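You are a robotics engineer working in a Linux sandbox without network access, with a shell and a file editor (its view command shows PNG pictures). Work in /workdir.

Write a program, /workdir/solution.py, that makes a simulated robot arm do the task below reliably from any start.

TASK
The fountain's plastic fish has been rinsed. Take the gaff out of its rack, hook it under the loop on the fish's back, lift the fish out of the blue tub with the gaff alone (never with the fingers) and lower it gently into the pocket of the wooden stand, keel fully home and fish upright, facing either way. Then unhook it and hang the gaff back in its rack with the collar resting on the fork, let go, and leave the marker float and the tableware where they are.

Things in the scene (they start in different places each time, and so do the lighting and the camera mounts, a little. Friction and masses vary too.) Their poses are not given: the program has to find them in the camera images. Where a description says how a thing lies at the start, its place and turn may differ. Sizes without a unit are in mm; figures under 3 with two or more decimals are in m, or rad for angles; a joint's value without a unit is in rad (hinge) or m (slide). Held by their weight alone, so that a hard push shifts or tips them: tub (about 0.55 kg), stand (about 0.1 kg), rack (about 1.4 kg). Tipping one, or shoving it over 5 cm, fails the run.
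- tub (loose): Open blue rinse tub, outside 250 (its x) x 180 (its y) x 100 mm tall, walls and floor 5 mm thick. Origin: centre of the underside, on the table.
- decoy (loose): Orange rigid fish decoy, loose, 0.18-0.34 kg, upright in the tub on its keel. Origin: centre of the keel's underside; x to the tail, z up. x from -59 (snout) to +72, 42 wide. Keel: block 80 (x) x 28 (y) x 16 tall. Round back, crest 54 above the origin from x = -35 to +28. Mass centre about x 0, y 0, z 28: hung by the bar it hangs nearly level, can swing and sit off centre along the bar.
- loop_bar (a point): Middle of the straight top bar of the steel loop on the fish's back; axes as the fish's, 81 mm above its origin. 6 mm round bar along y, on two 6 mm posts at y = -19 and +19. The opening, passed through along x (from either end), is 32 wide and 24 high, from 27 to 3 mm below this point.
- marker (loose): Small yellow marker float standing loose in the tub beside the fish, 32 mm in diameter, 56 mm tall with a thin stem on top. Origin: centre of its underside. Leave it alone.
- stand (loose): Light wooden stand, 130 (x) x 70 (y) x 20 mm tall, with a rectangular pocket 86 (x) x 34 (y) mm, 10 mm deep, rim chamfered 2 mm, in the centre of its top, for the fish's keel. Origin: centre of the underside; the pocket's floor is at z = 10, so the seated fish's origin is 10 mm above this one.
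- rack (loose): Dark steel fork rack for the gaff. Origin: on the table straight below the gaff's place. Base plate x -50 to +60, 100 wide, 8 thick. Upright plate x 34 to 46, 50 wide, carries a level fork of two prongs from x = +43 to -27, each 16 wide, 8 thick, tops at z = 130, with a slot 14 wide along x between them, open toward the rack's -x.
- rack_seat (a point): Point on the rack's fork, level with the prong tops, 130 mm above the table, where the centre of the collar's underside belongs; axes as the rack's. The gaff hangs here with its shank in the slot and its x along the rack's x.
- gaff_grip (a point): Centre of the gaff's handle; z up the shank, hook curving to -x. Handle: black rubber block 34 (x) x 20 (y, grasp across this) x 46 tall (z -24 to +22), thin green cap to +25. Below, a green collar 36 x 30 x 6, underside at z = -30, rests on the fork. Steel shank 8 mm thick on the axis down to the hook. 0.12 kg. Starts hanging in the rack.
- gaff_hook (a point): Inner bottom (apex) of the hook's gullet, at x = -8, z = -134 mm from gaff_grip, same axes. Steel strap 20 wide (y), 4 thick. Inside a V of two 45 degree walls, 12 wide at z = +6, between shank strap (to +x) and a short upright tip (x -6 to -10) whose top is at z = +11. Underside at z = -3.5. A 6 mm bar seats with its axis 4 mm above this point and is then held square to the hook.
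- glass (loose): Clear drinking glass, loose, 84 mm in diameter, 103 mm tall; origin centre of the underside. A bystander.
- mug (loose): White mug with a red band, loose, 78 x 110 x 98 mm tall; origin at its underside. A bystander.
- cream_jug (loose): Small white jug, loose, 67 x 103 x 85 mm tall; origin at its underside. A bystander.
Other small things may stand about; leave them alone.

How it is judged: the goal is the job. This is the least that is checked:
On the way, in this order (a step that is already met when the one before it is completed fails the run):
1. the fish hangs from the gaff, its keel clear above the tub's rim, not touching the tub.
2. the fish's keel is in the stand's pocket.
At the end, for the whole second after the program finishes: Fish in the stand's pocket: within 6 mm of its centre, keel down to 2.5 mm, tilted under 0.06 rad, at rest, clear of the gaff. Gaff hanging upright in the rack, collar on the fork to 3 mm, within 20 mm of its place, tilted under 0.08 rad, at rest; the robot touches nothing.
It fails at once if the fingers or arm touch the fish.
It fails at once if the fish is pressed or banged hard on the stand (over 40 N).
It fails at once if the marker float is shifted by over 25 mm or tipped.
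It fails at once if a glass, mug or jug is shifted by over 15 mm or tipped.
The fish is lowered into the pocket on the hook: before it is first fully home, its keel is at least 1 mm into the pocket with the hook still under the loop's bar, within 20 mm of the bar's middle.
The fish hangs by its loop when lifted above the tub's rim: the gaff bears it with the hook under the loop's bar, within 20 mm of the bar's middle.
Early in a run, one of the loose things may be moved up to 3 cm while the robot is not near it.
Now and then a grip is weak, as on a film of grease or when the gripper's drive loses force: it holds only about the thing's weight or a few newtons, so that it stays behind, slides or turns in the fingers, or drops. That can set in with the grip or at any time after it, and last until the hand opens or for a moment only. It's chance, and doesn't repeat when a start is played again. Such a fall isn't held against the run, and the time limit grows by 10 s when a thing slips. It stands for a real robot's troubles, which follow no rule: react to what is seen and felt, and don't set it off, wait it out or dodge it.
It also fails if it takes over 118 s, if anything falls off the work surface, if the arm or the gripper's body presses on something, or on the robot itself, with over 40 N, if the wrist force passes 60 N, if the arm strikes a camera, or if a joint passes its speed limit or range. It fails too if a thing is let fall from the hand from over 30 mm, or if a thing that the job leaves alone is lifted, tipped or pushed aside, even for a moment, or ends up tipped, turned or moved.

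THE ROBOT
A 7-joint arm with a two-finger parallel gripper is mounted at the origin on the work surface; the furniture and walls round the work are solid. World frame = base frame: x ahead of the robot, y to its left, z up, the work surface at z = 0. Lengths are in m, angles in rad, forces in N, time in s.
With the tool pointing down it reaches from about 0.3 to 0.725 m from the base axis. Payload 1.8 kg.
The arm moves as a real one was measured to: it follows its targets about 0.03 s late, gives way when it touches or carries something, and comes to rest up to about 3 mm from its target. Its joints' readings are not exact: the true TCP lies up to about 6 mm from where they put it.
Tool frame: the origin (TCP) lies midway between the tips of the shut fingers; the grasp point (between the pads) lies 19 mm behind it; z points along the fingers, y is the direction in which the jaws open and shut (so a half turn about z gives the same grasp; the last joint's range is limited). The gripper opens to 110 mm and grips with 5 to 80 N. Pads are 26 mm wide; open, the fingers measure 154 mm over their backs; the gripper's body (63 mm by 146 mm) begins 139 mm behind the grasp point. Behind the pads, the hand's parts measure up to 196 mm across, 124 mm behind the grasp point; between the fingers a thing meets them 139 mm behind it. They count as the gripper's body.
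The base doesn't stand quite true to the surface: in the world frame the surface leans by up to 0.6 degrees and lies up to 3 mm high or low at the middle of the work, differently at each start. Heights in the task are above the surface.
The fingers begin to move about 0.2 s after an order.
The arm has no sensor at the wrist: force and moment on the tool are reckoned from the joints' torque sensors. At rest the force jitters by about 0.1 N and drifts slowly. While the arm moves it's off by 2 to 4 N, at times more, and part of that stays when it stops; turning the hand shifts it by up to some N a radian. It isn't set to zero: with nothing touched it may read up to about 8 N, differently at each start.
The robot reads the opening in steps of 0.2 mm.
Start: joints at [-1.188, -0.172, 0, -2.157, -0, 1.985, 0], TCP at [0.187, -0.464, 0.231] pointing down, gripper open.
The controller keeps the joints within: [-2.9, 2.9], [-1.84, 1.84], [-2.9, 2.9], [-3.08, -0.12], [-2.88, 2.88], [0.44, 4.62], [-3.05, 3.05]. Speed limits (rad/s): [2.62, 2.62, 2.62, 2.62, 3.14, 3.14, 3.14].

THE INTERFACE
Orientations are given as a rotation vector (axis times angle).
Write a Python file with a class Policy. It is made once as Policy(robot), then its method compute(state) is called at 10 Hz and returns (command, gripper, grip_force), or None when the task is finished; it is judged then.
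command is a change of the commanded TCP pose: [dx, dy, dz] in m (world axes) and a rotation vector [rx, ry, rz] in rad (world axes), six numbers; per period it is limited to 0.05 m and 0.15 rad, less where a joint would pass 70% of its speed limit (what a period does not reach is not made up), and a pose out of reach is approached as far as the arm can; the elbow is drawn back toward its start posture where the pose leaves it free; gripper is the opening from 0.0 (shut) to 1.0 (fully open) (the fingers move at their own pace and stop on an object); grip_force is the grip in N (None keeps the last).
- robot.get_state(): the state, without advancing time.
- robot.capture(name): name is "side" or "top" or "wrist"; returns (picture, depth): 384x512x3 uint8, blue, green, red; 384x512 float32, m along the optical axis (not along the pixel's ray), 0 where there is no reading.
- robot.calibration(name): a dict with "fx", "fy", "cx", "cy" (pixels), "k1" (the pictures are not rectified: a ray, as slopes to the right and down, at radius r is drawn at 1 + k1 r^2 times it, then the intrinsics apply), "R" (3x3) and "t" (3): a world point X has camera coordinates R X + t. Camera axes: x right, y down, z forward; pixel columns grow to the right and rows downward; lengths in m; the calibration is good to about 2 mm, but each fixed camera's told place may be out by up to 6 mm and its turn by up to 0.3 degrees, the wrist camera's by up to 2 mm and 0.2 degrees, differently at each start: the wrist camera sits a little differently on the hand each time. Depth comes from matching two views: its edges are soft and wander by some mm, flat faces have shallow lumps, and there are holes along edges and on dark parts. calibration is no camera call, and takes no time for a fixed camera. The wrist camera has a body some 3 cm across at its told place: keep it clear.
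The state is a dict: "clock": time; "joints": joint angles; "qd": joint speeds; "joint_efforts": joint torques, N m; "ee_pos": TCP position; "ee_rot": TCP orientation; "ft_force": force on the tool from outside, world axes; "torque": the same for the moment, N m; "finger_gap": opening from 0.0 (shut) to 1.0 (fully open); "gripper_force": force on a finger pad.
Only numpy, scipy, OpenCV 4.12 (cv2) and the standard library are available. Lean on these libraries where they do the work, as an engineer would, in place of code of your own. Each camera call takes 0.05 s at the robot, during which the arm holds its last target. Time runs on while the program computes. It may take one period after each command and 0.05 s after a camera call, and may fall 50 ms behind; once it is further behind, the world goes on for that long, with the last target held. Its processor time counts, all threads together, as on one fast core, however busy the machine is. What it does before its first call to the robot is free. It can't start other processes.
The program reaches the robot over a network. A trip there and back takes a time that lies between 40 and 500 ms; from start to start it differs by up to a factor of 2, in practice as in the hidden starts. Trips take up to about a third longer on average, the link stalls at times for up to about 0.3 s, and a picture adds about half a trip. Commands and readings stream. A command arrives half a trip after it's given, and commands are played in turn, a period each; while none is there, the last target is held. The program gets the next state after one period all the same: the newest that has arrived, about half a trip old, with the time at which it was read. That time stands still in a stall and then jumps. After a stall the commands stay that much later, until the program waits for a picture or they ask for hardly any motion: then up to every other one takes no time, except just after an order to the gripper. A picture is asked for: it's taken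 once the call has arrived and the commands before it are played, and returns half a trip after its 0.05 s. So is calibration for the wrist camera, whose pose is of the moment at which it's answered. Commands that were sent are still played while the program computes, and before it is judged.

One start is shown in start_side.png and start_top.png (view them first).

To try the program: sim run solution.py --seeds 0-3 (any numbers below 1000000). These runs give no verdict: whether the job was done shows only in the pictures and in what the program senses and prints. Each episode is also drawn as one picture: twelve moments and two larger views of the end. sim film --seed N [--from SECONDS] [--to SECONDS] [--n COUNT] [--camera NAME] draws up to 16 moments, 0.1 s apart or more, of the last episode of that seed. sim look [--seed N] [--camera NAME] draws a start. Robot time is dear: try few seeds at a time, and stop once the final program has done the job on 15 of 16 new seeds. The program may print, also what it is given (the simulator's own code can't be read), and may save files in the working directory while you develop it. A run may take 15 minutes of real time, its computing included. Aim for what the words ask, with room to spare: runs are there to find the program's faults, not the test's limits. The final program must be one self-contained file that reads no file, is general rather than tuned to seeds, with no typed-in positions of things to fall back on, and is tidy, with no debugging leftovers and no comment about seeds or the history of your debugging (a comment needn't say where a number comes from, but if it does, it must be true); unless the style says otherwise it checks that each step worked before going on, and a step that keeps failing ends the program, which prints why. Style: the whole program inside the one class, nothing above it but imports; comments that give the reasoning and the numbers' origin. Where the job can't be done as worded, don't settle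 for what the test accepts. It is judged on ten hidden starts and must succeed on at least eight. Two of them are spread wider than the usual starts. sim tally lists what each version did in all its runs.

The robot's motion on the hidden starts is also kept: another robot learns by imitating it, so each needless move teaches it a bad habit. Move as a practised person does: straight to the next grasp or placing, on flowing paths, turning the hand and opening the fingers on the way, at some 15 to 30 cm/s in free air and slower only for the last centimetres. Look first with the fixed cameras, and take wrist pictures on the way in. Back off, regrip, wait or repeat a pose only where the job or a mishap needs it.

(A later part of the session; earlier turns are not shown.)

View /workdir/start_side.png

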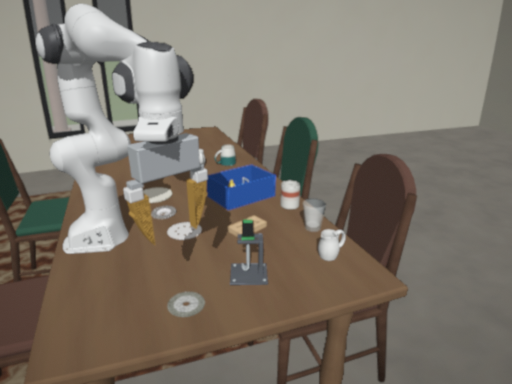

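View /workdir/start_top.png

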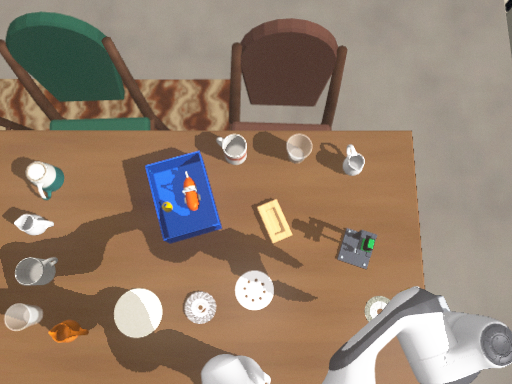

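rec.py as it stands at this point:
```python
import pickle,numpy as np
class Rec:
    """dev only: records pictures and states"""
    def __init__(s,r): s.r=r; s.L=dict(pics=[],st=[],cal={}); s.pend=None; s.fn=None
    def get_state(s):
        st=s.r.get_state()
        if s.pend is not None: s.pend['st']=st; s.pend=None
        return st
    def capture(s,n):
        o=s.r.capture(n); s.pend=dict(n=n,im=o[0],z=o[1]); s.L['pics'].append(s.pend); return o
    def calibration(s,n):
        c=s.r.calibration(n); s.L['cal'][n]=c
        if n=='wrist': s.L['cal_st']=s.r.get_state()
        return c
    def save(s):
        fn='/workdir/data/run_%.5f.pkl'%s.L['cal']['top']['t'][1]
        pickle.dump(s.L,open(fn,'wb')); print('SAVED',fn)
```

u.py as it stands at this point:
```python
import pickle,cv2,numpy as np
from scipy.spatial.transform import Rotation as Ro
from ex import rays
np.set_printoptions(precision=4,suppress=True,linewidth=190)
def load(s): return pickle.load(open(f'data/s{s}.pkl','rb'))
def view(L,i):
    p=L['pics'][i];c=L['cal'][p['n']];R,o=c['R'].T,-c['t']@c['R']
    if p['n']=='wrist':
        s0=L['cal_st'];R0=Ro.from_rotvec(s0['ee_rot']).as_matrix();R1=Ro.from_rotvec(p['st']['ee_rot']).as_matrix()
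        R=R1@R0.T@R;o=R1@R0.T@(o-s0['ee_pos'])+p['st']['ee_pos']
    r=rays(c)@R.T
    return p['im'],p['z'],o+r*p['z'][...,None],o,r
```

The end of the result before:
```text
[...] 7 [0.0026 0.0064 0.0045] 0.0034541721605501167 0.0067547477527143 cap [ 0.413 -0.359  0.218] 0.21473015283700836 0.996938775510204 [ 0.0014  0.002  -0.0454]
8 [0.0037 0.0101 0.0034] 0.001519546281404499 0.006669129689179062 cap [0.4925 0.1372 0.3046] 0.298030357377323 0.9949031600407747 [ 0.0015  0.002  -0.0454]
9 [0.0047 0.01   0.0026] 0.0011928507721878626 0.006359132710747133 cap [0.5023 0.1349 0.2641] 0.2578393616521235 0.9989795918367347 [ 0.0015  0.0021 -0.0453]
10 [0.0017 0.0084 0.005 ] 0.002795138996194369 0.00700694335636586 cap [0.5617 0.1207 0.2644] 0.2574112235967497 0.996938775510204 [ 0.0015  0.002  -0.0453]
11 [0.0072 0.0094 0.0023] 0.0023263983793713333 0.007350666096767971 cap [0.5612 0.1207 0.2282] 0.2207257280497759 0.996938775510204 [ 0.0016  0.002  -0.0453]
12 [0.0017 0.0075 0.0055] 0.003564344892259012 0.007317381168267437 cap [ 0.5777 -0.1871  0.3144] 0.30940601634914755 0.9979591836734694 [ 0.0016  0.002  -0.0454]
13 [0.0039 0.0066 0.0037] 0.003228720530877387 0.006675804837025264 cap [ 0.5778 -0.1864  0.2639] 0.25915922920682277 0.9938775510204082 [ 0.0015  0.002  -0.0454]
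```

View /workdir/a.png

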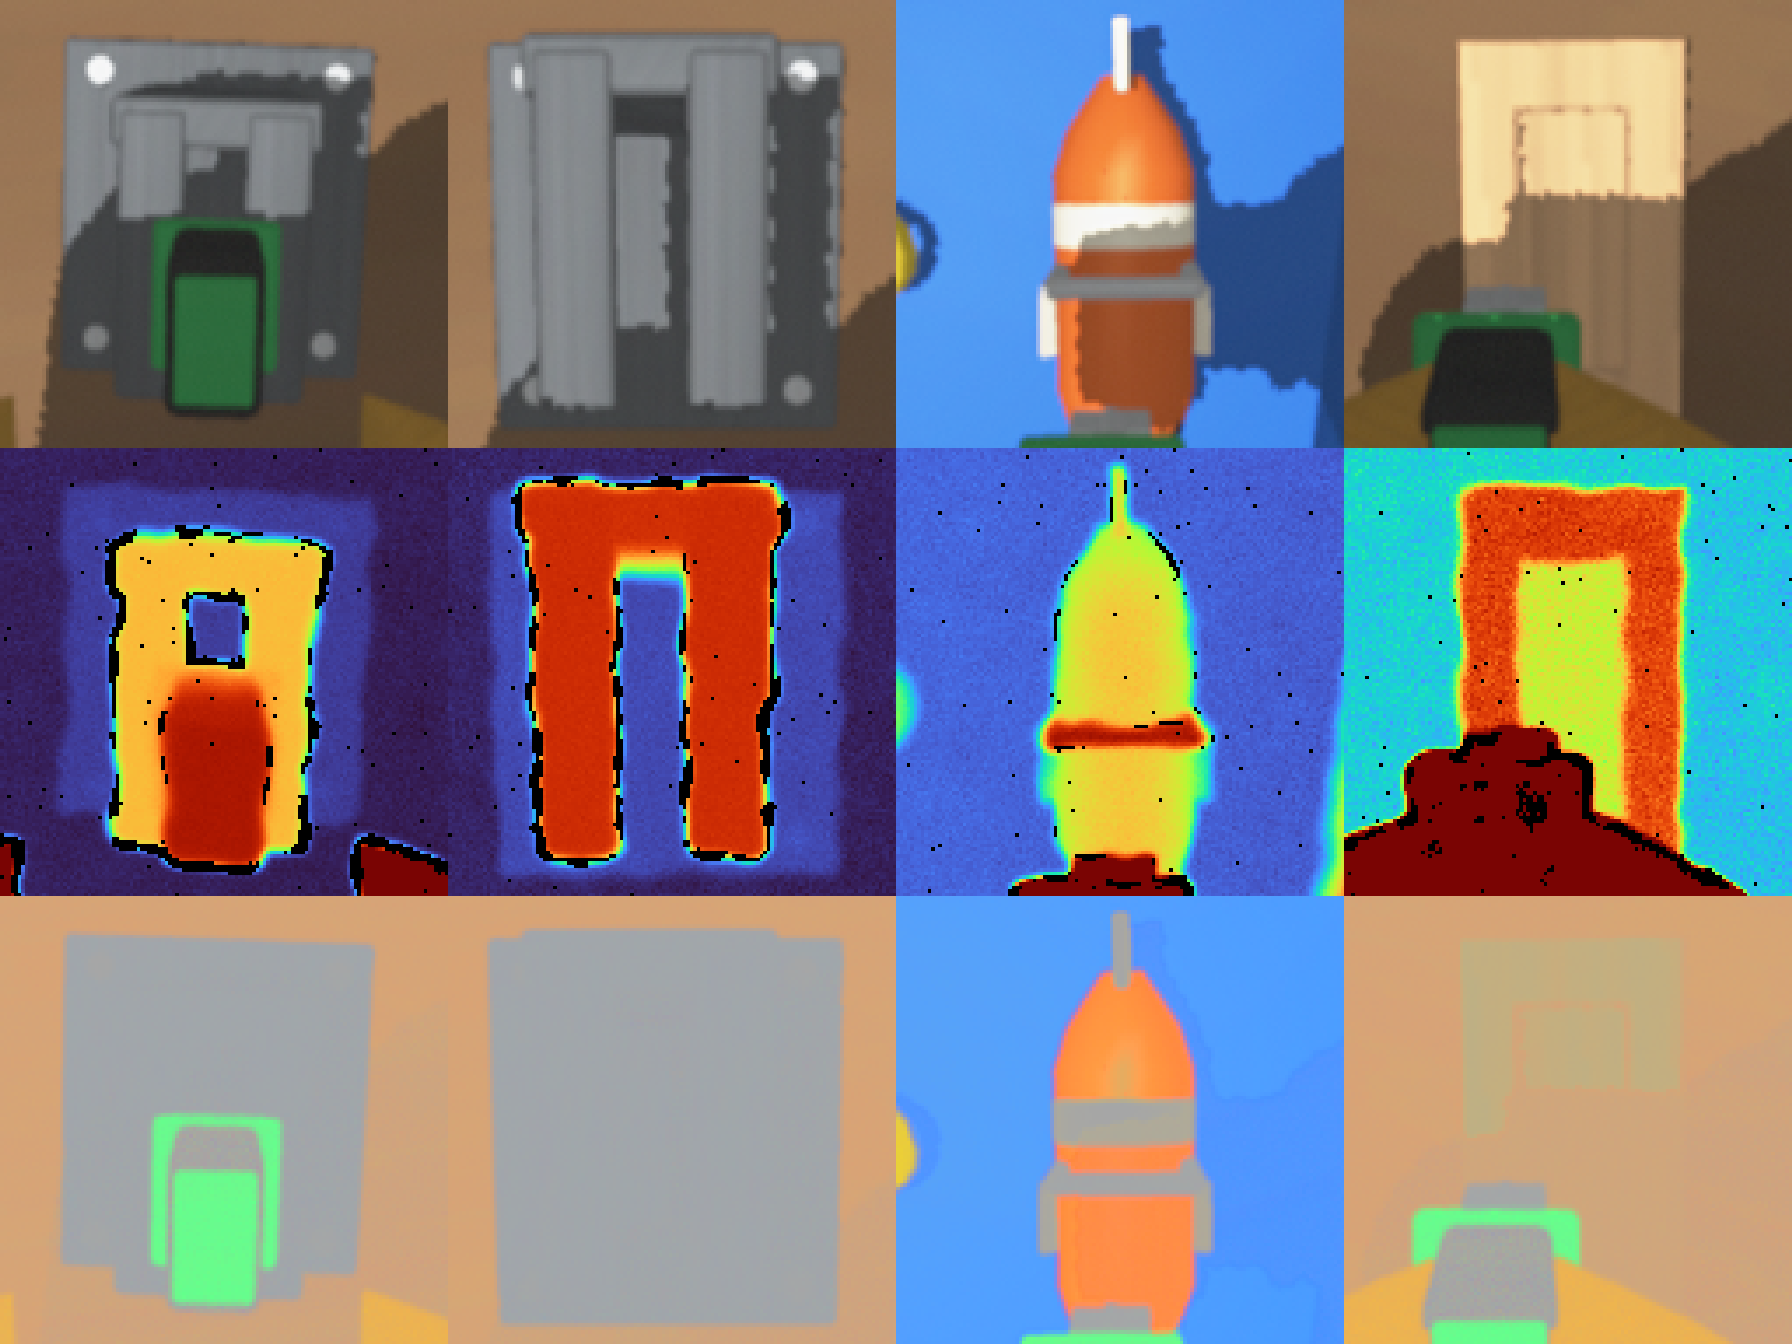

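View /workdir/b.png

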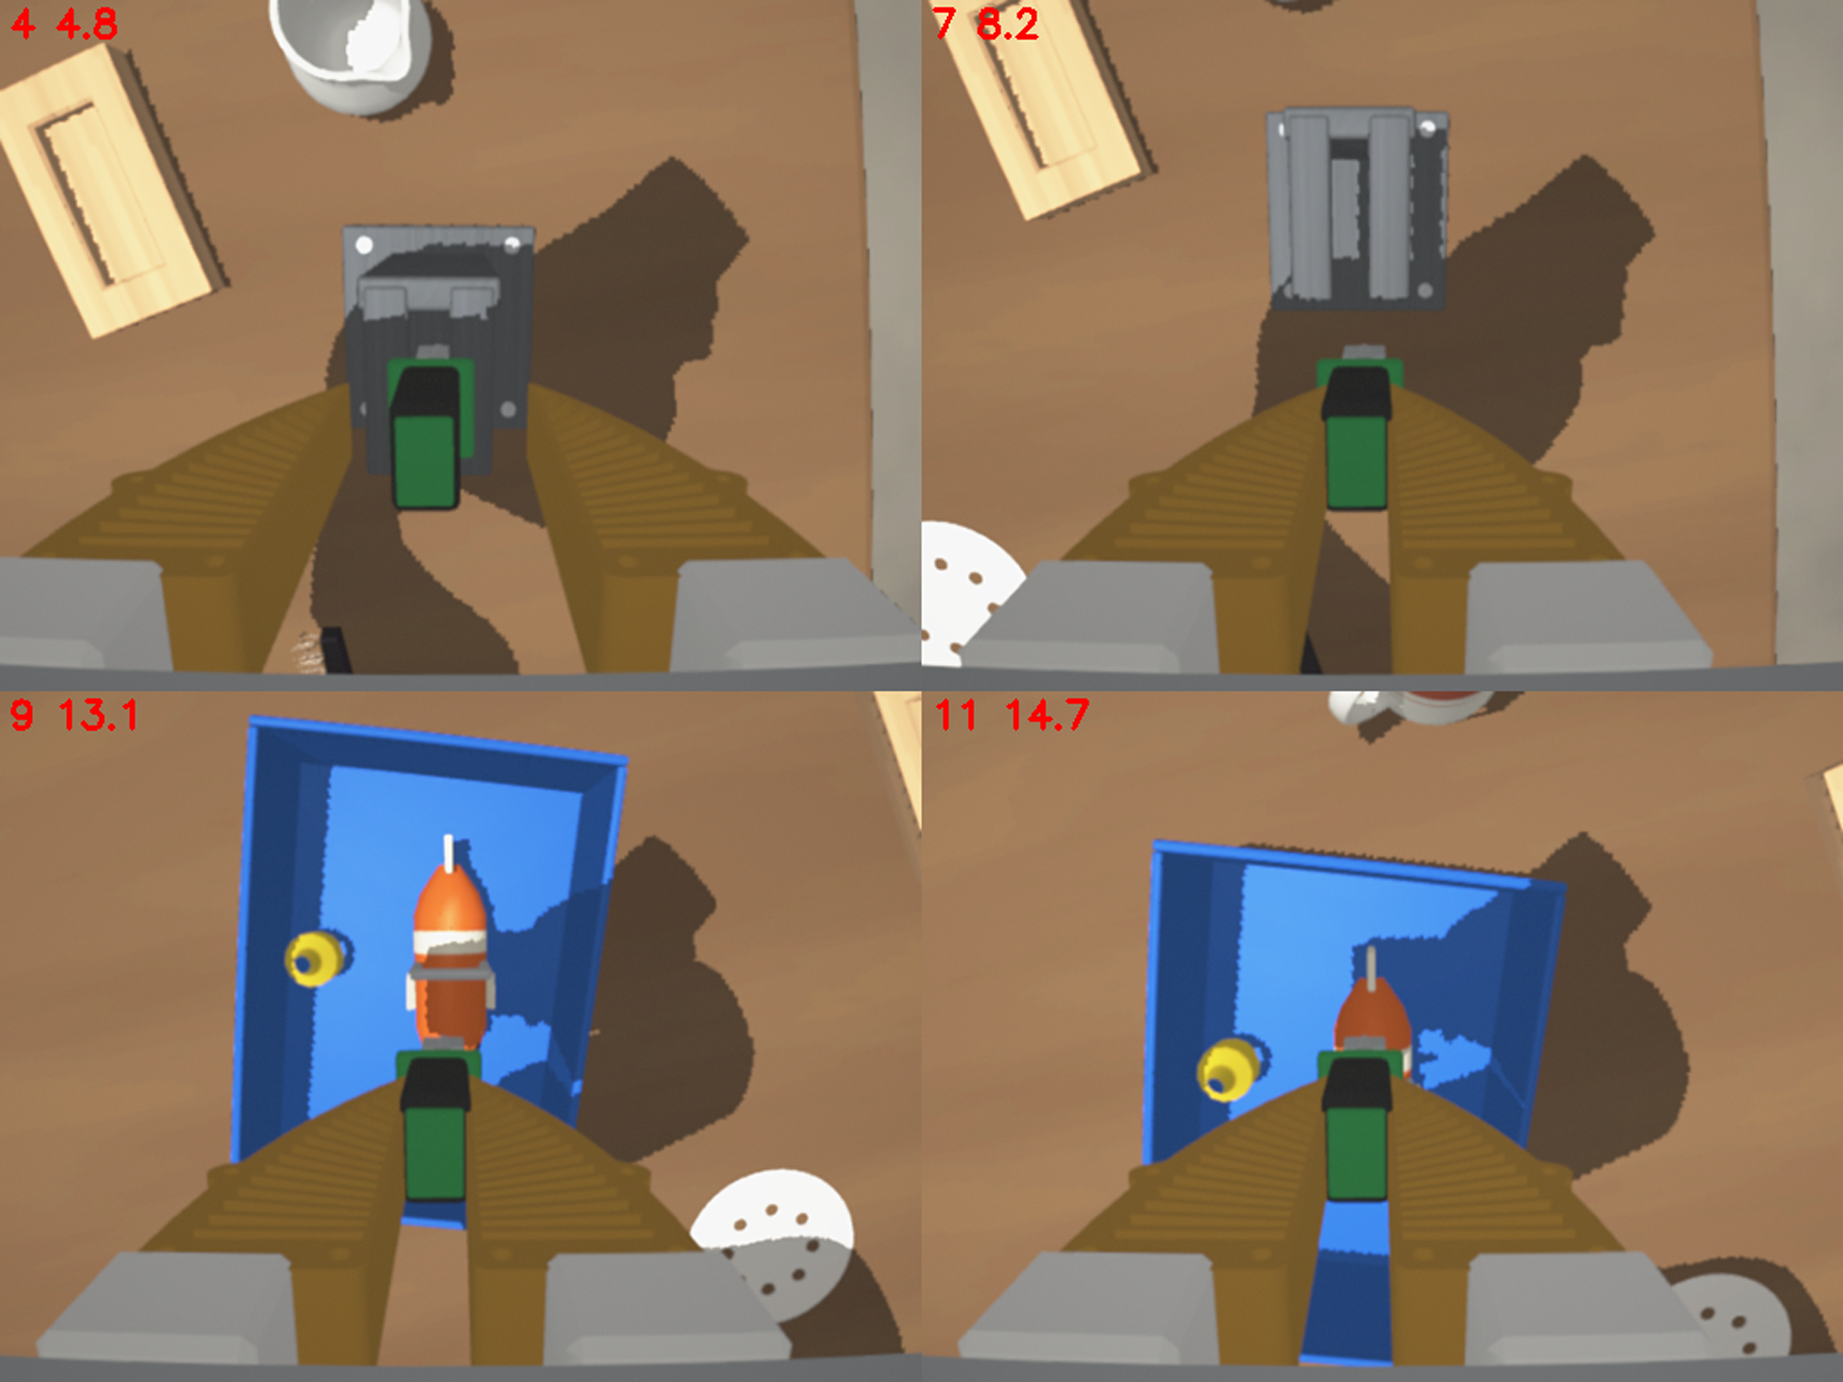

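```bash
cd /workdir; cat > solution.py <<'E'
from collections import deque
from types import SimpleNamespace

import cv2
import numpy as np
from scipy import ndimage, optimize, stats
from scipy.spatial.transform import Rotation, Slerp


class Policy:
    PERIOD = 0.1
    FAST, CARRY, NEAR, SLOW = 0.28, 0.22, 0.10, 0.04
    TURN_SPEED = 1.0
    ACCEL = 0.7
    GRIP_FORCE = 60.0
    FULL_GAP = 0.110
    OPEN_GAP = 0.055

    HOOK = np.array([-0.008, 0.0, -0.134])
    CAP_Z = 0.025
    HUNG_Z = 0.160
    GRIP_DEPTH = 0.020
    BAR_Z = 0.081
    CREST_Z = 0.054
    AXIS_Z = 0.033
    BEAR_Z = 0.077
    THREAD_Z = 0.0625
    CLEAR_X = 0.021

    class Failure(Exception):
        pass

    def __init__(self, robot):
        cv2.setNumThreads(1)
        self.robot = robot
        self.cameras = {}
        self.state = robot.get_state()
        self.goal = self.hand()
        self.trail = deque([self.goal[:3, 3]], maxlen=8)
        self.trim = np.zeros(3)
        self.gap = self.FULL_GAP
        self.held = None
        self.steps = self.job()

    def compute(self, state):
        self.state = state
        try:
            return next(self.steps, None)
        except self.Failure as why:
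            print(f"Stopped: {why}")
            return None

    # ---- frames
    @staticmethod
    def pose(position=(0, 0, 0), rotvec=(0, 0, 0)):
        T = np.eye(4)
        T[:3, :3] = Rotation.from_rotvec(rotvec).as_matrix()
        T[:3, 3] = position
        return T

    @staticmethod
    def apply(T, points):
        return np.asarray(points) @ T[:3, :3].T + T[:3, 3]

    @staticmethod
    def yaw(T):
        return np.arctan2(T[1, 0], T[0, 0])

    def hand(self):
        return self.pose(self.state["ee_pos"], self.state["ee_rot"])

    def level(self, T, x=0.0, y=0.0, z=0.0):
        return self.pose(self.apply(T, [x, y, z]), [0, 0, self.yaw(T)])

    def hand_at(self, T, x, y, z):
        return self.level(T, x, y, z) @ self.pose(rotvec=[np.pi, 0, 0])

    def grip_at(self, T, x, y, z):
        return self.level(T, x, y, z) @ np.linalg.inv(self.held)

    def hook_at(self, T, x, y, z):
        return self.level(T, x, y, z) @ self.pose(-self.HOOK) @ np.linalg.inv(self.held)

    # ---- motion
    def step(self, goal, servo=False):
        shift = goal[:3, 3] - self.goal[:3, 3]
        turn = Rotation.from_matrix(goal[:3, :3] @ self.goal[:3, :3].T).as_rotvec()
        if servo and len(self.trail) > 1:
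            trail = np.array(self.trail)
            dense = np.linspace(trail[:-1], trail[1:], 40).reshape(-1, 3)
            errors = dense - self.state["ee_pos"]
            error = errors[np.linalg.norm(errors, axis=1).argmin()]
            trim = np.clip(self.trim + 0.25 * np.clip(error, -0.002, 0.002), -0.004, 0.004)
            shift += trim - self.trim
            self.trim = trim
        self.goal = goal
        self.trail.append(goal[:3, 3])
        yield np.r_[shift, turn], self.gap / self.FULL_GAP, self.GRIP_FORCE

    def plan(self, legs):
        corners = np.array([self.goal] + [leg[0] for leg in legs])
        turns = Rotation.from_matrix(corners[:, :3, :3])
        angles = (turns[1:] * turns[:-1].inv()).magnitude()
        swept = np.r_[0, np.cumsum(angles * self.FAST / self.TURN_SPEED + 1e-6)]
        nodes = np.c_[corners[:, :3, 3], swept]
        spans = np.diff(nodes, axis=0)
        lengths = np.linalg.norm(spans, axis=1)
        u = np.linspace(0, 1, 41)[1:, None]
        path, limit = [nodes[:1]], [[0.0]]
        for i, (_, speed, blend) in enumerate(legs):
            last = i == len(legs) - 1
            start, corner = path[-1][-1], nodes[i + 1]
            entry = corner if last else corner - spans[i] * min(blend / lengths[i], 0.49)
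            path.append(start + u * (entry - start))
            limit.append(np.full(len(u), speed))
            if not last:
                leave = corner + spans[i + 1] * min(blend / lengths[i + 1], 0.49)
                path.append((1 - u) ** 2 * entry + 2 * u * (1 - u) * corner + u ** 2 * leave)
                limit.append(np.linspace(speed, legs[i + 1][1], len(u)))
        path, limit = np.vstack(path), np.concatenate(limit)
        ds = np.linalg.norm(np.diff(path, axis=0), axis=1)
        s = np.r_[0, np.cumsum(ds)]
        heading = np.diff(path, axis=0) / ds[:, None]
        bend = 2 * np.linalg.norm(np.diff(heading, axis=0), axis=1) / (ds[1:] + ds[:-1])
        v2 = np.minimum(limit ** 2, np.r_[0, self.ACCEL / (bend + 1e-9), 0])
        ramp = 2 * self.ACCEL * s
        v2 = np.minimum.accumulate(v2 - ramp) + ramp
        v2 = np.minimum.accumulate((v2 + ramp)[::-1])[::-1] - ramp
        v = np.sqrt(np.maximum(v2, 1e-14))
        t = np.r_[0, np.cumsum(2 * ds / (v[1:] + v[:-1]))]
        ticks = np.interp(np.linspace(0, t[-1], int(t[-1] / self.PERIOD) + 2), t, s)
        ticks = np.convolve(np.r_[ticks, s[-1]], [0.5, 0.5], "valid")
        points = np.column_stack([np.interp(ticks, s, column) for column in path.T])
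        rotations = Slerp(swept, turns)(np.clip(points[:, 3], 0, swept[-1])).as_rotvec()
        return [self.pose(p[:3], r) for p, r in zip(points, rotations)]

    def move(self, *legs):
        for goal in self.plan(legs):
            speed = np.linalg.norm(goal[:3, 3] - self.goal[:3, 3]) / self.PERIOD
            yield from self.step(goal, servo=speed < 1.2 * self.NEAR)

    def wait(self, periods):
        for _ in range(periods):
            yield from self.step(self.goal)

    # ---- seeing
    def camera(self, name):
        if name not in self.cameras:
            c = self.robot.calibration(name)
            K = np.array([[c["fx"], 0, c["cx"]], [0, c["fy"], c["cy"]], [0, 0, 1]])
            lens = np.array([c["k1"], 0, 0, 0])
            pixels = np.dstack(np.meshgrid(np.arange(512), np.arange(384))).astype(np.float32)
            slopes = cv2.undistortPoints(pixels.reshape(-1, 1, 2), K, lens)
            rays = cv2.convertPointsToHomogeneous(slopes).reshape(384, 512, 3)
            mount = np.linalg.inv(np.vstack([np.c_[c["R"], c["t"]], [0, 0, 0, 1]]))
            if name == "wrist":
                self.state = self.robot.get_state()
                mount = np.linalg.inv(self.hand()) @ mount
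            self.cameras[name] = SimpleNamespace(K=K, k1=c["k1"], rays=rays, mount=mount)
        return self.cameras[name]

    def look(self, name="wrist"):
        camera = self.camera(name)
        picture, depth = self.robot.capture(name)
        self.state = self.robot.get_state()
        eye = self.hand() @ camera.mount if name == "wrist" else camera.mount
        points = cv2.transform(camera.rays * depth[..., None], eye[:3])
        sample = points[::6, ::6][depth[::6, ::6] > 0]
        A, plane = np.c_[sample[:, :2], np.ones(len(sample))], np.zeros(3)
        for band in (0.025, 0.008, 0.004, 0.003):
            near = np.abs(sample[:, 2] - A @ plane) < band
            plane = np.linalg.lstsq(A[near], sample[near, 2], rcond=None)[0]
        height = cv2.transform(points, np.array([[-plane[0], -plane[1], 1, -plane[2]]]))
        height[depth == 0] = np.nan
        b, g, r = cv2.split(picture.astype(np.float32))
        total = b + g + r + 10
        return SimpleNamespace(
            camera=camera, eye=eye, hand=self.hand(), points=points, height=height, plane=plane,
            nearest=cv2.erode(np.where(depth > 0, depth, np.float32(9)), np.ones((7, 7))),
            light=total / 765, green=(g - np.maximum(r, b)) / total, lime=(g - (r + b) / 2) / 255,
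            orange=(r - g) / total, blue=(b - r) / total)

    def project(self, view, points):
        local = self.apply(np.linalg.inv(view.eye), points)
        slopes = local[..., :2] / local[..., 2:]
        slopes *= 1 + view.camera.k1 * np.minimum((slopes ** 2).sum(-1, keepdims=True), 2)
        return slopes * view.camera.K.diagonal()[:2] + view.camera.K[:2, 2], local[..., 2]

    def sample(self, view, image, points, order=1):
        pixels = self.project(view, points)[0]
        return ndimage.map_coordinates(image, [pixels[..., 1], pixels[..., 0]], order=order)

    def visible(self, view, points, margin):
        return self.sample(view, view.nearest, points, 0) > self.project(view, points)[1] - margin

    def on_table(self, view, xy, yaw, height=0.0):
        a, b, c = view.plane
        lean = self.pose([xy[0], xy[1], a * xy[0] + b * xy[1] + c + height], [b, -a, 0])
        return lean @ self.pose(rotvec=[0, 0, yaw])

    def flatten(self, view, mask, height):
        rays = view.camera.rays[mask] @ view.eye[:3, :3].T
        normal, origin = np.r_[-view.plane[:2], 1], view.eye[:3, 3]
        reach = (view.plane[2] + height - origin @ normal) / (rays @ normal)
        return (origin + rays * reach[:, None])[:, :2]

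    @staticmethod
    def largest(mask):
        count, labels, boxes, _ = cv2.connectedComponentsWithStats(mask.astype(np.uint8))
        return labels == 1 + boxes[1:, cv2.CC_STAT_AREA].argmax() if count > 1 else mask

    @staticmethod
    def long_axis(xy):
        (xx, xy_), (_, yy) = np.cov(xy.T)
        return 0.5 * np.arctan2(2 * xy_, xx - yy)

    @staticmethod
    def outline(x0, x1, half_y, z, count=16):
        corners = np.array([[x1, -half_y, z], [x1, half_y, z], [x0, half_y, z], [x0, -half_y, z]])
        u = np.linspace(0.12, 0.88, count)[:, None, None]
        points = corners + u * (np.roll(corners, -1, 0) - corners)
        normals = np.broadcast_to([[1, 0, 0], [0, 1, 0], [-1, 0, 0], [0, -1, 0]], points.shape)
        return np.concatenate([points, normals], -1).reshape(-1, 6)

    def fit_edges(self, view, image, T, outline, free, reaches, contrast, face=None):
        for reach in reaches:
            offsets = np.arange(-reach, reach + 1e-6, 0.0002)
            lines = self.apply(T, outline[:, None, :3] + outline[:, None, 3:] * offsets[:, None])
            fall = -ndimage.gaussian_filter1d(self.sample(view, image, lines), 4, order=1, mode="nearest") * 10
            best = fall.argmax(1)
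            good = ((fall.max(1) > contrast) & (best > 1) & (best < len(offsets) - 2)
                    & self.visible(view, lines[:, len(offsets) // 2], 0.05))
            if good.sum() < 12:
                return T, 0.0
            rays = lines[good, best[good]] - view.eye[:3, 3]
            points, normals = outline[good, :3], outline[good, 3:]

            def moved(q):
                full = np.zeros(6)
                full[free] = q
                return T @ self.pose(full[:3], full[3:])

            def misfit(q):
                back = np.linalg.inv(moved(q))
                origin, local = self.apply(back, view.eye[:3, 3]), rays @ back[:3, :3].T
                hits = origin + local * ((points[:, 2] - origin[2]) / local[:, 2])[:, None]
                across = ((hits - points) * normals).sum(1)
                return across if face is None else np.r_[across, self.apply(back, face[0])[:, 2] - face[1]]

            fit = optimize.least_squares(lambda q: misfit(q) * 1000, np.zeros(len(free)), loss="soft_l1", f_scale=0.3,
                                         x_scale="jac", ftol=1e-4, max_nfev=15)
            T = moved(fit.x)
        return T, (np.abs(fit.fun[:good.sum()]) < 1).sum() / len(outline)

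    def match_heights(self, view, guess, levels, yaws):
        cell, half, span = 0.002, 40, 65
        local = self.apply(np.linalg.inv(self.level(guess)), view.points[view.height < 0.14])
        height = view.height[view.height < 0.14]
        index = np.round(local[:, :2] / cell).astype(int) + span
        inside = ((index >= 0) & (index <= 2 * span)).all(1)
        grid = np.full((2 * span + 1,) * 2, np.nan, np.float32)
        np.fmax.at(grid, tuple(index[inside].T), height[inside])
        votes = [np.where(np.abs(grid - z) < 0.004, 1, -1).astype(np.float32) * np.isfinite(grid) for *_, z in levels]
        gx, gy = np.mgrid[-half:half + 1, -half:half + 1] * cell
        found = []
        for yaw in yaws:
            x, y = np.cos(yaw) * gx + np.sin(yaw) * gy, np.cos(yaw) * gy - np.sin(yaw) * gx
            label = np.full(x.shape, -1)
            for i, (x0, x1, half_y, _) in enumerate(levels):
                label[(x > x0) & (x < x1) & (np.abs(y) < half_y)] = i
            score = sum(cv2.matchTemplate(vote, (label == i).astype(np.float32), cv2.TM_CCORR) for i, vote in enumerate(votes))
            _, best, _, (column, row) = cv2.minMaxLoc(score)
            found.append((best / (label >= 0).sum(), yaw, (row + half - span) * cell, (column + half - span) * cell))
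        score, yaw, x, y = max(found)
        return self.on_table(view, self.level(guess, x, y)[:2, 3], self.yaw(guess) + yaw), score

    def survey(self):
        view = self.look("top")
        reach = np.linalg.norm(view.points[..., :2], axis=-1)
        work = (reach > 0.25) & (reach < 0.9) & (view.height > -0.02)
        cap = self.largest(work & (view.green > 0.15) & (np.abs(view.height - 0.18) < 0.03))
        tub = self.largest(cv2.morphologyEx((work & (view.blue > 0.2)).astype(np.uint8), cv2.MORPH_CLOSE, np.ones((5, 5))) > 0)
        if cap.sum() < 8 or tub.sum() < 500:
            raise self.Failure("the top camera does not show the gaff and the tub")
        hull = cv2.convexHull(cv2.findNonZero(tub.astype(np.uint8)))
        inside = cv2.erode(cv2.fillConvexPoly(np.zeros(tub.shape, np.uint8), hull, 1), np.ones((5, 5))) > 0
        fish = inside & (view.orange > 0.2)
        table = np.median(view.light[work & (np.abs(view.height) < 0.005)])
        labels, count = ndimage.label(ndimage.binary_fill_holes(work & (view.light > 1.35 * table) & (view.blue < -0.06) & (view.height < 0.035)))
        blobs = [self.flatten(view, labels == i, 0.02) for i in 1 + np.flatnonzero(np.bincount(labels.ravel())[1:] > 200)]
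        if fish.sum() < 50 or not blobs:
            raise self.Failure("the top camera does not show the fish and the stand")
        xy = min(blobs, key=lambda b: np.abs(np.sort(cv2.minAreaRect(b.astype(np.float32))[1]) - [0.07, 0.13]).sum())
        self.stand = self.on_table(view, xy.mean(0), self.long_axis(xy))
        xy = self.flatten(view, fish, 0.005 + self.AXIS_Z)
        self.fish = self.on_table(view, xy.mean(0), self.long_axis(xy), 0.005)
        xy = self.flatten(view, cap, self.HUNG_Z + self.CAP_Z)
        self.rack = self.on_table(view, xy.mean(0), self.long_axis(xy))

    def find_rack(self, view, yaws):
        levels = [(-0.06, 0.07, 0.06, 0), (-0.05, 0.06, 0.05, 0.008), (-0.027, 0.046, 0.024, 0.13), (-0.028, 0.034, 0.007, 0.008)]
        T0, score = self.match_heights(view, self.rack, levels, yaws)
        T, share = self.fit_edges(view, view.blue, T0, self.outline(-0.05, 0.06, 0.05, 0.008), [0, 1, 5], (0.008, 0.003), 0.08)
        self.dbg('rack', T, T0, score, share)
        if share > 0.3:
            self.rack = T
        return share > 0.3

    def find_stand(self, view):
        levels = [(-0.075, 0.075, 0.045, 0), (-0.065, 0.065, 0.035, 0.02), (-0.044, 0.044, 0.018, 0.01)]
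        T0, score = self.match_heights(view, self.stand, levels, np.linspace(-0.4, 0.4, 17))
        T, share = self.fit_edges(view, view.light, T0, self.outline(-0.065, 0.065, 0.035, 0.02, 24), [0, 1, 5], (0.005, 0.003), 0.06)
        self.dbg('stand', T, T0, score, share)
        if share > 0.2:
            self.stand = T
        return share > 0.2

    def find_gaff(self, view, guess, free):
        local = self.apply(np.linalg.inv(guess), view.points)
        cap = self.largest((view.green > 0.1) & np.isfinite(view.height) & (np.linalg.norm(local - [0, 0, self.CAP_Z], axis=-1) < 0.045))
        face = view.points[ndimage.binary_erosion(ndimage.binary_fill_holes(cap), iterations=4) & cap]
        if len(face) < 40:
            return None
        T0 = guess @ self.pose(np.median(local[cap], axis=0) - [0, 0, self.CAP_Z])
        collar = self.outline(-0.018, 0.018, 0.015, -0.024)
        outline = np.vstack([self.outline(-0.015, 0.015, 0.008, self.CAP_Z), collar[collar[:, 3] > 0]])
        T, share = self.fit_edges(view, view.lime, T0, outline, free, (0.005, 0.002), 0.05, (face[::len(face) // 40], self.CAP_Z))
        self.dbg('gaff', np.linalg.inv(view.hand) @ T @ self.pose(rotvec=[np.pi,0,0]), np.linalg.inv(self.rack) @ T, len(face), share)
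        return T if share > 0.5 else None

    def fish_midline(self, view, T):
        x, y = np.mgrid[-0.05:0.05:0.002, -0.04:0.04:0.0002]
        points = self.apply(T, np.dstack([x, y, np.full(x.shape, self.AXIS_Z)]))
        body = self.sample(view, view.orange, points) > 0.17
        first, last = body.argmax(1), body.shape[1] - 1 - body[:, ::-1].argmax(1)
        rows = np.arange(len(x))
        clear = self.visible(view, points, 0.035)
        width = y[0, last] - y[0, first]
        good = ((body.sum(1) > 0.7 * (last - first)) & (width > 0.012) & (width < 0.046) & clear[rows, first] & clear[rows, last])
        return x[good, 0], (y[0, first] + y[0, last])[good] / 2

    def find_fish(self, view):
        T = self.fish
        base = T[2, 3] - view.plane @ [T[0, 3], T[1, 3], 1]
        near = np.linalg.norm(view.points[..., :2] - T[:2, 3], axis=-1) < 0.1
        body = near & (view.orange > 0.2) & (np.abs(view.height - base - 0.04) < 0.02)
        if body.sum() < 300:
            return False
        xy = self.flatten(view, body, base + self.AXIS_Z)
        self.fish = T = self.on_table(view, xy.mean(0), self.long_axis(xy), base)
        local = self.apply(np.linalg.inv(T), view.points[near & (np.abs(view.blue) < 0.1)])
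        bar = local[(np.abs(local[:, 2] - self.BAR_Z) < 0.007) & (np.abs(local[:, 1]) < 0.02) & (np.abs(local[:, 0]) < 0.035)]
        if len(bar) < 50:
            return False
        T0 = T = T @ self.pose([np.median(bar[:, 0]), 0, 0])
        x, y = self.fish_midline(view, T)
        if len(x) < 12:
            return False
        slope, offset, *_ = stats.theilslopes(y, x, method="joint")
        T = T @ self.pose([0, offset, 0], [0, 0, np.arctan(slope)])
        edges = self.outline(-0.003, 0.003, 0.016, self.BAR_Z)
        fine, share = self.fit_edges(view, -view.orange, T, edges[edges[:, 3] != 0], [0], (0.003,), 0.08)
        self.fish = fine if share > 0.5 else T
        self.dbg('fish', self.fish, T0, len(bar), np.median(bar[:, 2]), len(x), share, self.crest(view, self.fish))
        return True

    def crest(self, view, T):
        local = self.apply(np.linalg.inv(T), view.points[np.isfinite(view.height)])
        x, y, z = local.T
        back = (x > 0.016) & (x < 0.028) & (np.abs(y) < 0.01) & (np.abs(z - self.CREST_Z) < 0.02)
        if back.sum() < 30:
            return np.nan
        return np.median(z[back] - np.sqrt(0.021 ** 2 - y[back] ** 2)) - self.AXIS_Z

    def dbg(self, name, *a):
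        f = lambda T: (str((T[:3, 3] * 1e3).round(1)) + str((Rotation.from_matrix(T[:3, :3]).as_rotvec() * 1e3).round())) if np.ndim(T) == 2 else str(np.round(T, 4))
        print('%.1f' % self.state['clock'], name, *map(f, a))

    def check_grip(self, view):
        gaff = self.find_gaff(view, view.hand @ self.held, [0, 1, 2, 4])
        if gaff is None:
            raise self.Failure("lost gaff")
        self.held = np.linalg.inv(view.hand) @ gaff

    def job(self):
        self.survey()
        self.camera("wrist")
        self.dbg('top', self.rack, self.fish, self.stand)
        self.gap = self.OPEN_GAP
        yield from self.move((self.hand_at(self.rack, -0.02, 0, 0.215), self.FAST, 0))
        view = self.look()
        self.find_rack(view, np.linspace(-0.5, 0.5, 11))
        gaff = self.find_gaff(view, self.rack @ self.pose([0, 0, self.HUNG_Z]), [0, 1, 2, 5])
        yield from self.move((self.hand_at(gaff, 0, 0, 0.025), self.FAST, 0.02), (self.hand_at(gaff, 0, 0, -self.GRIP_DEPTH), self.NEAR, 0))
        self.gap = 0
        for _ in range(20):
            yield from self.wait(1)
            if self.state["gripper_force"] > 30:
                break
        self.held = np.linalg.inv(self.goal) @ self.level(gaff)
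        yield from self.move((self.grip_at(gaff, 0, 0, 0.012), self.NEAR, 0))
        self.check_grip(self.look())
        yield from self.move((self.grip_at(self.rack, -0.052, 0, self.HUNG_Z + 0.035), 0.15, 0.015),
                             (self.hook_at(self.rack, -0.065, 0, 0.15), self.FAST, 0.05),
                             (self.hook_at(self.fish, -0.025, 0, 0.12), self.FAST, 0))
        view = self.look()
        self.check_grip(view)
        if not self.find_fish(view):
            raise self.Failure("no fish")
        fish = self.fish
        yield from self.move((self.hook_at(fish, self.CLEAR_X, 0, 0.108), 0.15, 0.015),
                             (self.hook_at(fish, self.CLEAR_X, 0, self.THREAD_Z), self.NEAR, 0.006),
                             (self.hook_at(fish, 0, 0, self.THREAD_Z), self.SLOW, 0.004),
                             (self.hook_at(fish, 0, 0, self.BEAR_Z + 0.012), self.SLOW, 0))
        view = self.look()
        self.check_grip(view)
        off = self.hanging(view)
        yield from self.move((self.hook_at(fish, 0, 0, self.BEAR_Z + 0.125), self.CARRY, 0.035),
                             (self.hook_at(self.stand, 0, -off, self.BEAR_Z + 0.13), self.CARRY, 0.05),
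                             (self.hook_at(self.stand, 0, -off, self.BEAR_Z + 0.04), self.CARRY, 0))
        view = self.look()
        self.check_grip(view)
        off = self.hanging(view)
        if not self.find_stand(view):
            raise self.Failure("no stand")
        seat = self.stand @ self.pose([0, 0, 0.01])
        yield from self.move((self.hook_at(seat, 0, -off, self.BEAR_Z + 0.018), self.NEAR, 0.005),
                             (self.hook_at(seat, 0, -off, self.BEAR_Z - 0.005), 0.03, 0))
        view = self.look()
        self.check_grip(view)
        self.dbg('seated', self.crest(view, seat), np.median(self.fish_midline(view, seat)[1]))
        self.find_stand(view)
        yield from self.move((self.hook_at(seat, 0, -off / 2, self.THREAD_Z), self.SLOW, 0.004),
                             (self.hook_at(seat, self.CLEAR_X, -off / 2, self.THREAD_Z), self.SLOW, 0.006),
                             (self.hook_at(seat, self.CLEAR_X, 0, 0.135), 0.15, 0.03),
                             (self.hook_at(self.rack, -0.07, 0, 0.15), self.FAST, 0.04),
                             (self.grip_at(self.rack, -0.05, 0, self.HUNG_Z + 0.03), self.FAST, 0))
        view = self.look()
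        self.check_grip(view)
        self.find_rack(view, [-.1, 0, .1])
        yield from self.move((self.grip_at(self.rack, -0.036, 0, self.HUNG_Z + 0.02), self.NEAR, 0.005),
                             (self.grip_at(self.rack, 0, 0, self.HUNG_Z + 0.01), 0.07, 0.006),
                             (self.grip_at(self.rack, 0, 0, self.HUNG_Z), self.SLOW, 0))
        self.gap = self.OPEN_GAP
        for _ in range(20):
            yield from self.wait(1)
            if self.state["finger_gap"] * self.FULL_GAP > 0.03:
                break
        yield from self.move((self.hand_at(self.rack, 0, 0, 0.21), 0.15, 0))
        self.find_gaff(self.look(), self.rack @ self.pose([0, 0, self.HUNG_Z]), [0, 1, 2, 5])
E
cat > dev.py <<'E'
import sys; sys.path.insert(0,'/workdir')
import numpy as np, traceback, solution
from rec import Rec
np.set_printoptions(suppress=True,linewidth=200)
class Policy(solution.Policy):
    def __init__(s,r): super().__init__(Rec(r))
    def compute(s,st):
        s.robot.L['st'].append((st,s.goal.copy(),s.trim.copy(),s.gap))
        try: o=super().compute(st)
        except Exception: print(traceback.format_exc()); o=None
        if o is None: s.robot.save()
        return o
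E
cat > off.py <<'E'
from u import *
import solution,time
class Fake:
    def __init__(s,L): s.L=L; s.i=0; s.st=L['cal_st']
    def get_state(s): return s.st
    def calibration(s,n):
        if n=='wrist': s.st=s.L['cal_st']
        return s.L['cal'][n]
    def capture(s,n): p=s.L['pics'][s.i]; s.st=p['st']; return p['im'],p['z']
def pol(seed):
    f=Fake(load(seed)); p=solution.Policy(f)
    def V(i): f.i=i; return p.look(f.L['pics'][i]['n'])
    return p,V
if __name__=='__main__':
    p,V=pol(0); p.survey(); p.dbg('top',p.rack,p.fish,p.stand)
    for i in (1,2,3,4):
        t=time.time();v=V(i);t1=time.time(); p.find_rack(v,np.linspace(-.5,.5,11));t2=time.time(); g=p.find_gaff(v,p.rack@p.pose([0,0,.16]),[0,1,2,5]); print(t1-t,t2-t1,time.time()-t2)
    p.held=p.pose([0,0,-.02],[np.pi,0,0])
    for i in range(5,14): p.check_grip(V(i))
    p.find_rack(V(7),[0])
    for i in (8,9): p.find_fish(V(i))
    for i in (3,12,13): p.find_stand(V(i))
E
python3 off.py
```

```text
0.2 top [ 476.6 -355.9    4.1][ 6.  0. 21.] [526.2 130.7  12.2][   6.    1. -244.] [ 576.6 -182.1    5.2][  6.  -0. 201.]
2.4 rack [ 472.5 -362.4    3.8][   6.   -1. -157.] [ 472.7 -361.9    3.8][   6.   -1. -179.] 0.4263 0.7656
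2.4 gaff [14.6  5.7 56.6][ 6. -3. 27.] [  0.8  -1.  159.5][-0.  0.  7.] 503 0.6
0.019126415252685547 0.05615401268005371 0.0259246826171875
2.8 rack [ 472.9 -361.8    3.7][   6.   -1. -160.] [ 474.5 -362.7    3.7][   6.   -1. -157.] 0.4139 0.75
2.8 gaff [15.   4.7 56.9][ 7. -3. 32.] [  0.7  -1.  159.2][-0.  0.  6.] 491 0.6
0.004278421401977539 0.04668116569519043 0.020184755325317383
3.6 rack [ 474.6 -363.4    5. ][   4.   -4. -157.] [ 476.5 -364.4    5. ][   4.   -4. -160.] 0.3837 0.7656
3.6 gaff [ 1.2 -1.1 30.1][ 3. -0. -7.] [  0.7  -0.8 159.3][ 0.  0. 10.] 601 0.6
0.002972126007080078 0.04696822166442871 0.01839280128479004
4.8 rack [ 473.3 -362.6    3.4][   5.   -2. -157.] [ 474.6 -363.4    3.4][   5.   -2. -157.] 0.2715 0.6719
4.8 gaff [  1.4  -1.2 -19.9][ 4.  1. -3.] [  0.8  -0.8 159.3][-0.  0.  7.] 1088 0.6
0.0031824111938476562 0.046024322509765625 0.018062591552734375
6.1 gaff [  0.6   1.8 -20.3][-0. 40. -0.] [ -0.1  -3.8 159.4][ -6. -37.   2.] 1051 0.7875
6.9 gaff [  0.7   1.8 -20.4][-0. 40. -0.] [  0.1  -3.8 174.7][ -7. -39.   2.] 1051 0.8
8.2 gaff [  0.6   1.8 -20.2][-0. 39.  0.] [-60.6  -4.7 189.6][ -7. -35.   2.] 1053 0.7875
12.2 gaff [  0.6   1.9 -20.3][-0. 37.  0.] [-59.8 498.3 273.7][ -5. -35. -86.] 1047 0.775
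13.1 gaff [  0.6   1.9 -20.3][-0. 37.  0.] [-49.8 497.4 233.2][ -6. -33. -85.] 1052 0.7875
13.9 gaff [  0.5   1.9 -20.2][-0. 39. -0.] [ 11.  492.7 233.3][ -5. -37. -86.] 1049 0.8
14.7 gaff [  0.5   1.9 -20.3][-0. 39. -0.] [ 10.4 492.4 197.2][ -5. -37. -84.] 1046 0.8
17.8 gaff [  0.6   1.8 -20.3][-0. 41. -0.] [ 75.3 191.  284.9][ -1. -39. 352.] 1050 0.8
18.7 gaff [  0.6   1.8 -20.3][-0. 40. -0.] [ 75.1 191.5 234.4][  0. -36. 354.] 1049 0.8
8.2 rack [ 473.5 -362.5    3.4][   7.   -2. -156.] [ 471.3 -362.3    3.4][   7.   -2. -157.] 0.4285 0.75
12.2 fish [531.2 126.2  12.2][  10.   -2. -237.] [531.  125.9  12.2][  10.   -2. -239.] 151 0.0807 35 1.0 -0.0009
13.1 fish [531.3 127.   12.2][  10.   -3. -232.] [531.3 126.4  12.2][  10.   -3. -219.] 202 0.0803 30 1.0 -0.0014
3.6 stand [ 576.2 -206.3    6. ][  3.  -5. 207.] [ 575.5 -206.9    6. ][  3.  -5. 201.] 0.6596 1.0
17.8 stand [ 577.1 -204.     4.9][  7.  -2. 212.] [ 577.7 -203.9    4.9][  7.  -2. 207.] 0.5212 0.6667
18.7 stand [ 577.9 -204.9    4.7][  6.  -4. 210.] [ 579.5 -205.5    4.7][  6.  -4. 212.] 0.451 0.6562
```

```bash
cd /workdir; cat > t1.py <<'E'
from off import *
import glob
from scipy import ndimage
p,V=pol(0); p.survey()
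for i in (1,3,4,5):
    v=V(i);p.find_rack(v,np.linspace(-.5,.5,11));g=p.find_gaff(v,p.rack@p.pose([0,0,.16]),[0,1,2,5])
    for ol in (p.outline(-.015,.015,.008,.025),p.outline(-.018,.018,.015,-.024)):
        off=np.arange(-.003,.003,.0001);ln=p.apply(g,ol[:,None,:3]+ol[:,None,3:]*off[:,None])
        f=-ndimage.gaussian_filter1d(p.sample(v,v.lime,ln),4,order=1,mode='nearest')*20
        print([ (round(np.median(off[f[k::4].argmax(1)])*1e3,2).item(),round(float(np.median(f[k::4].max(1))),2)) for k in range(4)])
for f in sorted(glob.glob('data/cap*')):
    d=pickle.load(open(f,'rb'));L=dict(cal={'top':d['top_c']},cal_st=d['s'],pics=[dict(n='top',im=d[k][0],z=d[k][1],st=d['s']) for k in('top','top2')])
    for i in (0,1):
        F=Fake(L);F.i=i;p=solution.Policy(F);p.survey();v=p.look('top')
        near=np.linalg.norm(v.points[...,:2]-p.rack[:2,3],axis=-1)<.06
        tall=near&(v.height>.11)&(v.height<.2)
        a=p.long_axis(v.points[tall][:,:2]);c=v.points[tall&(v.height<.145)][:,:2].mean(0)-p.rack[:2,3]
        T,sh=p.fit_edges(v,v.blue,p.on_table(v,p.rack[:2,3],a),p.outline(-.05,.06,.05,.008),[0,1,5],(.015,.008),.04)
        p.dbg('top',p.rack,p.fish,p.stand,a,c,p.yaw(T),sh)
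E
python3 t1.py
```

```text
2.4 rack [ 472.5 -362.4    3.8][   6.   -1. -157.] [ 472.7 -361.9    3.8][   6.   -1. -179.] 0.4263 0.7656
2.4 gaff [14.6  5.7 56.6][ 6. -3. 27.] [  0.8  -1.  159.5][-0.  0.  7.] 503 0.6
[(-2.1, 0.23), (-0.0, 0.24), (-1.6, 0.21), (-0.0, 0.24)]
[(-0.1, 0.19), (-0.1, 0.22), (-0.65, 0.01), (-0.2, 0.22)]
3.6 rack [ 474.6 -363.4    5. ][   4.   -4. -157.] [ 476.5 -363.     5. ][   4.   -4. -157.] 0.3827 0.7656
3.6 gaff [ 1.2 -1.1 30.1][ 3. -0. -7.] [  0.7  -0.8 159.3][-0. -0. 10.] 601 0.6
[(-2.0, 0.25), (-0.0, 0.26), (-1.6, 0.25), (-0.0, 0.25)]
[(-0.1, 0.2), (-0.0, 0.21), (0.25, 0.01), (-0.15, 0.26)]
4.8 rack [ 473.3 -362.7    3.4][   5.   -2. -157.] [ 474.6 -363.4    3.4][   5.   -2. -157.] 0.2728 0.6719
4.8 gaff [  1.4  -1.2 -19.9][ 4.  1. -3.] [  0.8  -0.8 159.3][-0. -0.  6.] 1088 0.6
[(-2.0, 0.27), (-0.0, 0.29), (-1.6, 0.3), (0.1, 0.32)]
[(-0.0, 0.24), (-0.25, 0.24), (0.25, 0.01), (-0.1, 0.26)]
6.1 rack [ 472.9 -363.     3.4][   6.   -1. -156.] [ 475.3 -363.     3.4][   6.   -1. -157.] 0.3387 0.7188
6.1 gaff [  1.4   1.6 -20.3][ 7.  2. -2.] [  0.9  -3.1 159.4][-0. -0.  3.] 1051 0.6
[(-2.0, 0.27), (-0.1, 0.28), (-1.6, 0.28), (-0.1, 0.28)]
[(0.05, 0.24), (-0.2, 0.08), (0.55, 0.01), (0.1, 0.01)]
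1.2 top [ 447.1 -303.6    4.5][ 9. -3.  2.] [521.1 211.3  14.4][   9.   -1. -310.] [ 580.9 -136.8    6.4][  9.  -3. -54.] -0.0722 [0.0148 0.003 ] -0.073 0.5156
1.2 top [ 448.  -303.     4.7][  9.  -3. -66.] [521.2 211.2  14.6][  10.   -2. -308.] [ 581.  -136.9    6.7][  9.  -3. -59.] -0.1674 [0.0143 0.0016] -0.0698 0.5312
1.2 top [ 476.6 -355.9    4.1][ 6.  0. 21.] [526.2 130.7  12.2][   6.    1. -244.] [ 576.6 -182.1    5.2][  6.  -0. 201.] -0.098 [0.0133 0.0013] -0.1567 0.4531
1.2 top [ 476.3 -355.8    4.6][  6.   1. -84.] [526.2 130.8  12.4][   6.    1. -245.] [ 576.5 -182.1    5.5][  6.   0. 197.] -0.075 [0.0137 0.0021] -0.1596 0.4844
1.7 top [ 387.5 -317.6   -5.5][  -2.    8. -246.] [501.8 175.5  -1.9][  -2.    8. -267.] [ 624.4 -166.9   -7.7][  1.   9. 427.] -0.2062 [ 0.0138 -0.0022] -0.2619 0.5781
1.7 top [ 387.5 -317.2   -5.5][  -2.    7. -309.] [501.9 175.3  -1.7][  -2.    8. -268.] [ 624.4 -166.8   -7.4][  1.   8. 425.] -0.34 [ 0.0131 -0.0017] -0.2644 0.5625
1.9 top [ 493.  -345.2   -4.1][   8.    3. -236.] [591.5 140.5   4.8][   8.    4. -331.] [ 443.  -181.8   -2.6][  9.   1. 351.] 0.022 [0.0182 0.0052] 0.1445 0.4688
1.9 top [ 495.8 -343.8   -4.3][ 9.  2. 55.] [591.7 140.5   4.7][   8.    3. -334.] [ 442.8 -181.8   -2.8][  9.   0. 349.] -0.0347 [0.0142 0.0052] 0.1409 0.4844
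1.4 top [ 547.9 -279.3   -2.5][ -1.  -8. 223.] [444.3 175.1   1.5][ -1.  -8. 119.] [604.  -52.6  -2.1][ -1.  -8. 215.] 0.1572 [0.0165 0.0071] 0.1642 0.4844
1.4 top [ 549.3 -279.9   -2.5][-1. -8. 53.] [444.4 175.    1.4][ -1.  -8. 120.] [604.1 -52.7  -2.2][ -2.  -8. 217.] 0.1503 [0.0143 0.0076] 0.1645 0.4688
1.3 top [ 528.6 -436.1   -2.9][   2.    8. -115.] [623.3 189.8   3. ][  3.   8. 185.] [ 621.8 -134.2   -2.9][   2.    8. -168.] -0.1428 [0.0147 0.0012] -0.2374 0.5156
1.3 top [ 529.1 -436.9   -2.7][   2.    8. -144.] [623.2 189.8   3.3][  3.   7. 184.] [ 621.9 -134.    -2.6][   2.    8. -175.] -0.132 [0.0152 0.0006] -0.2361 0.5
```

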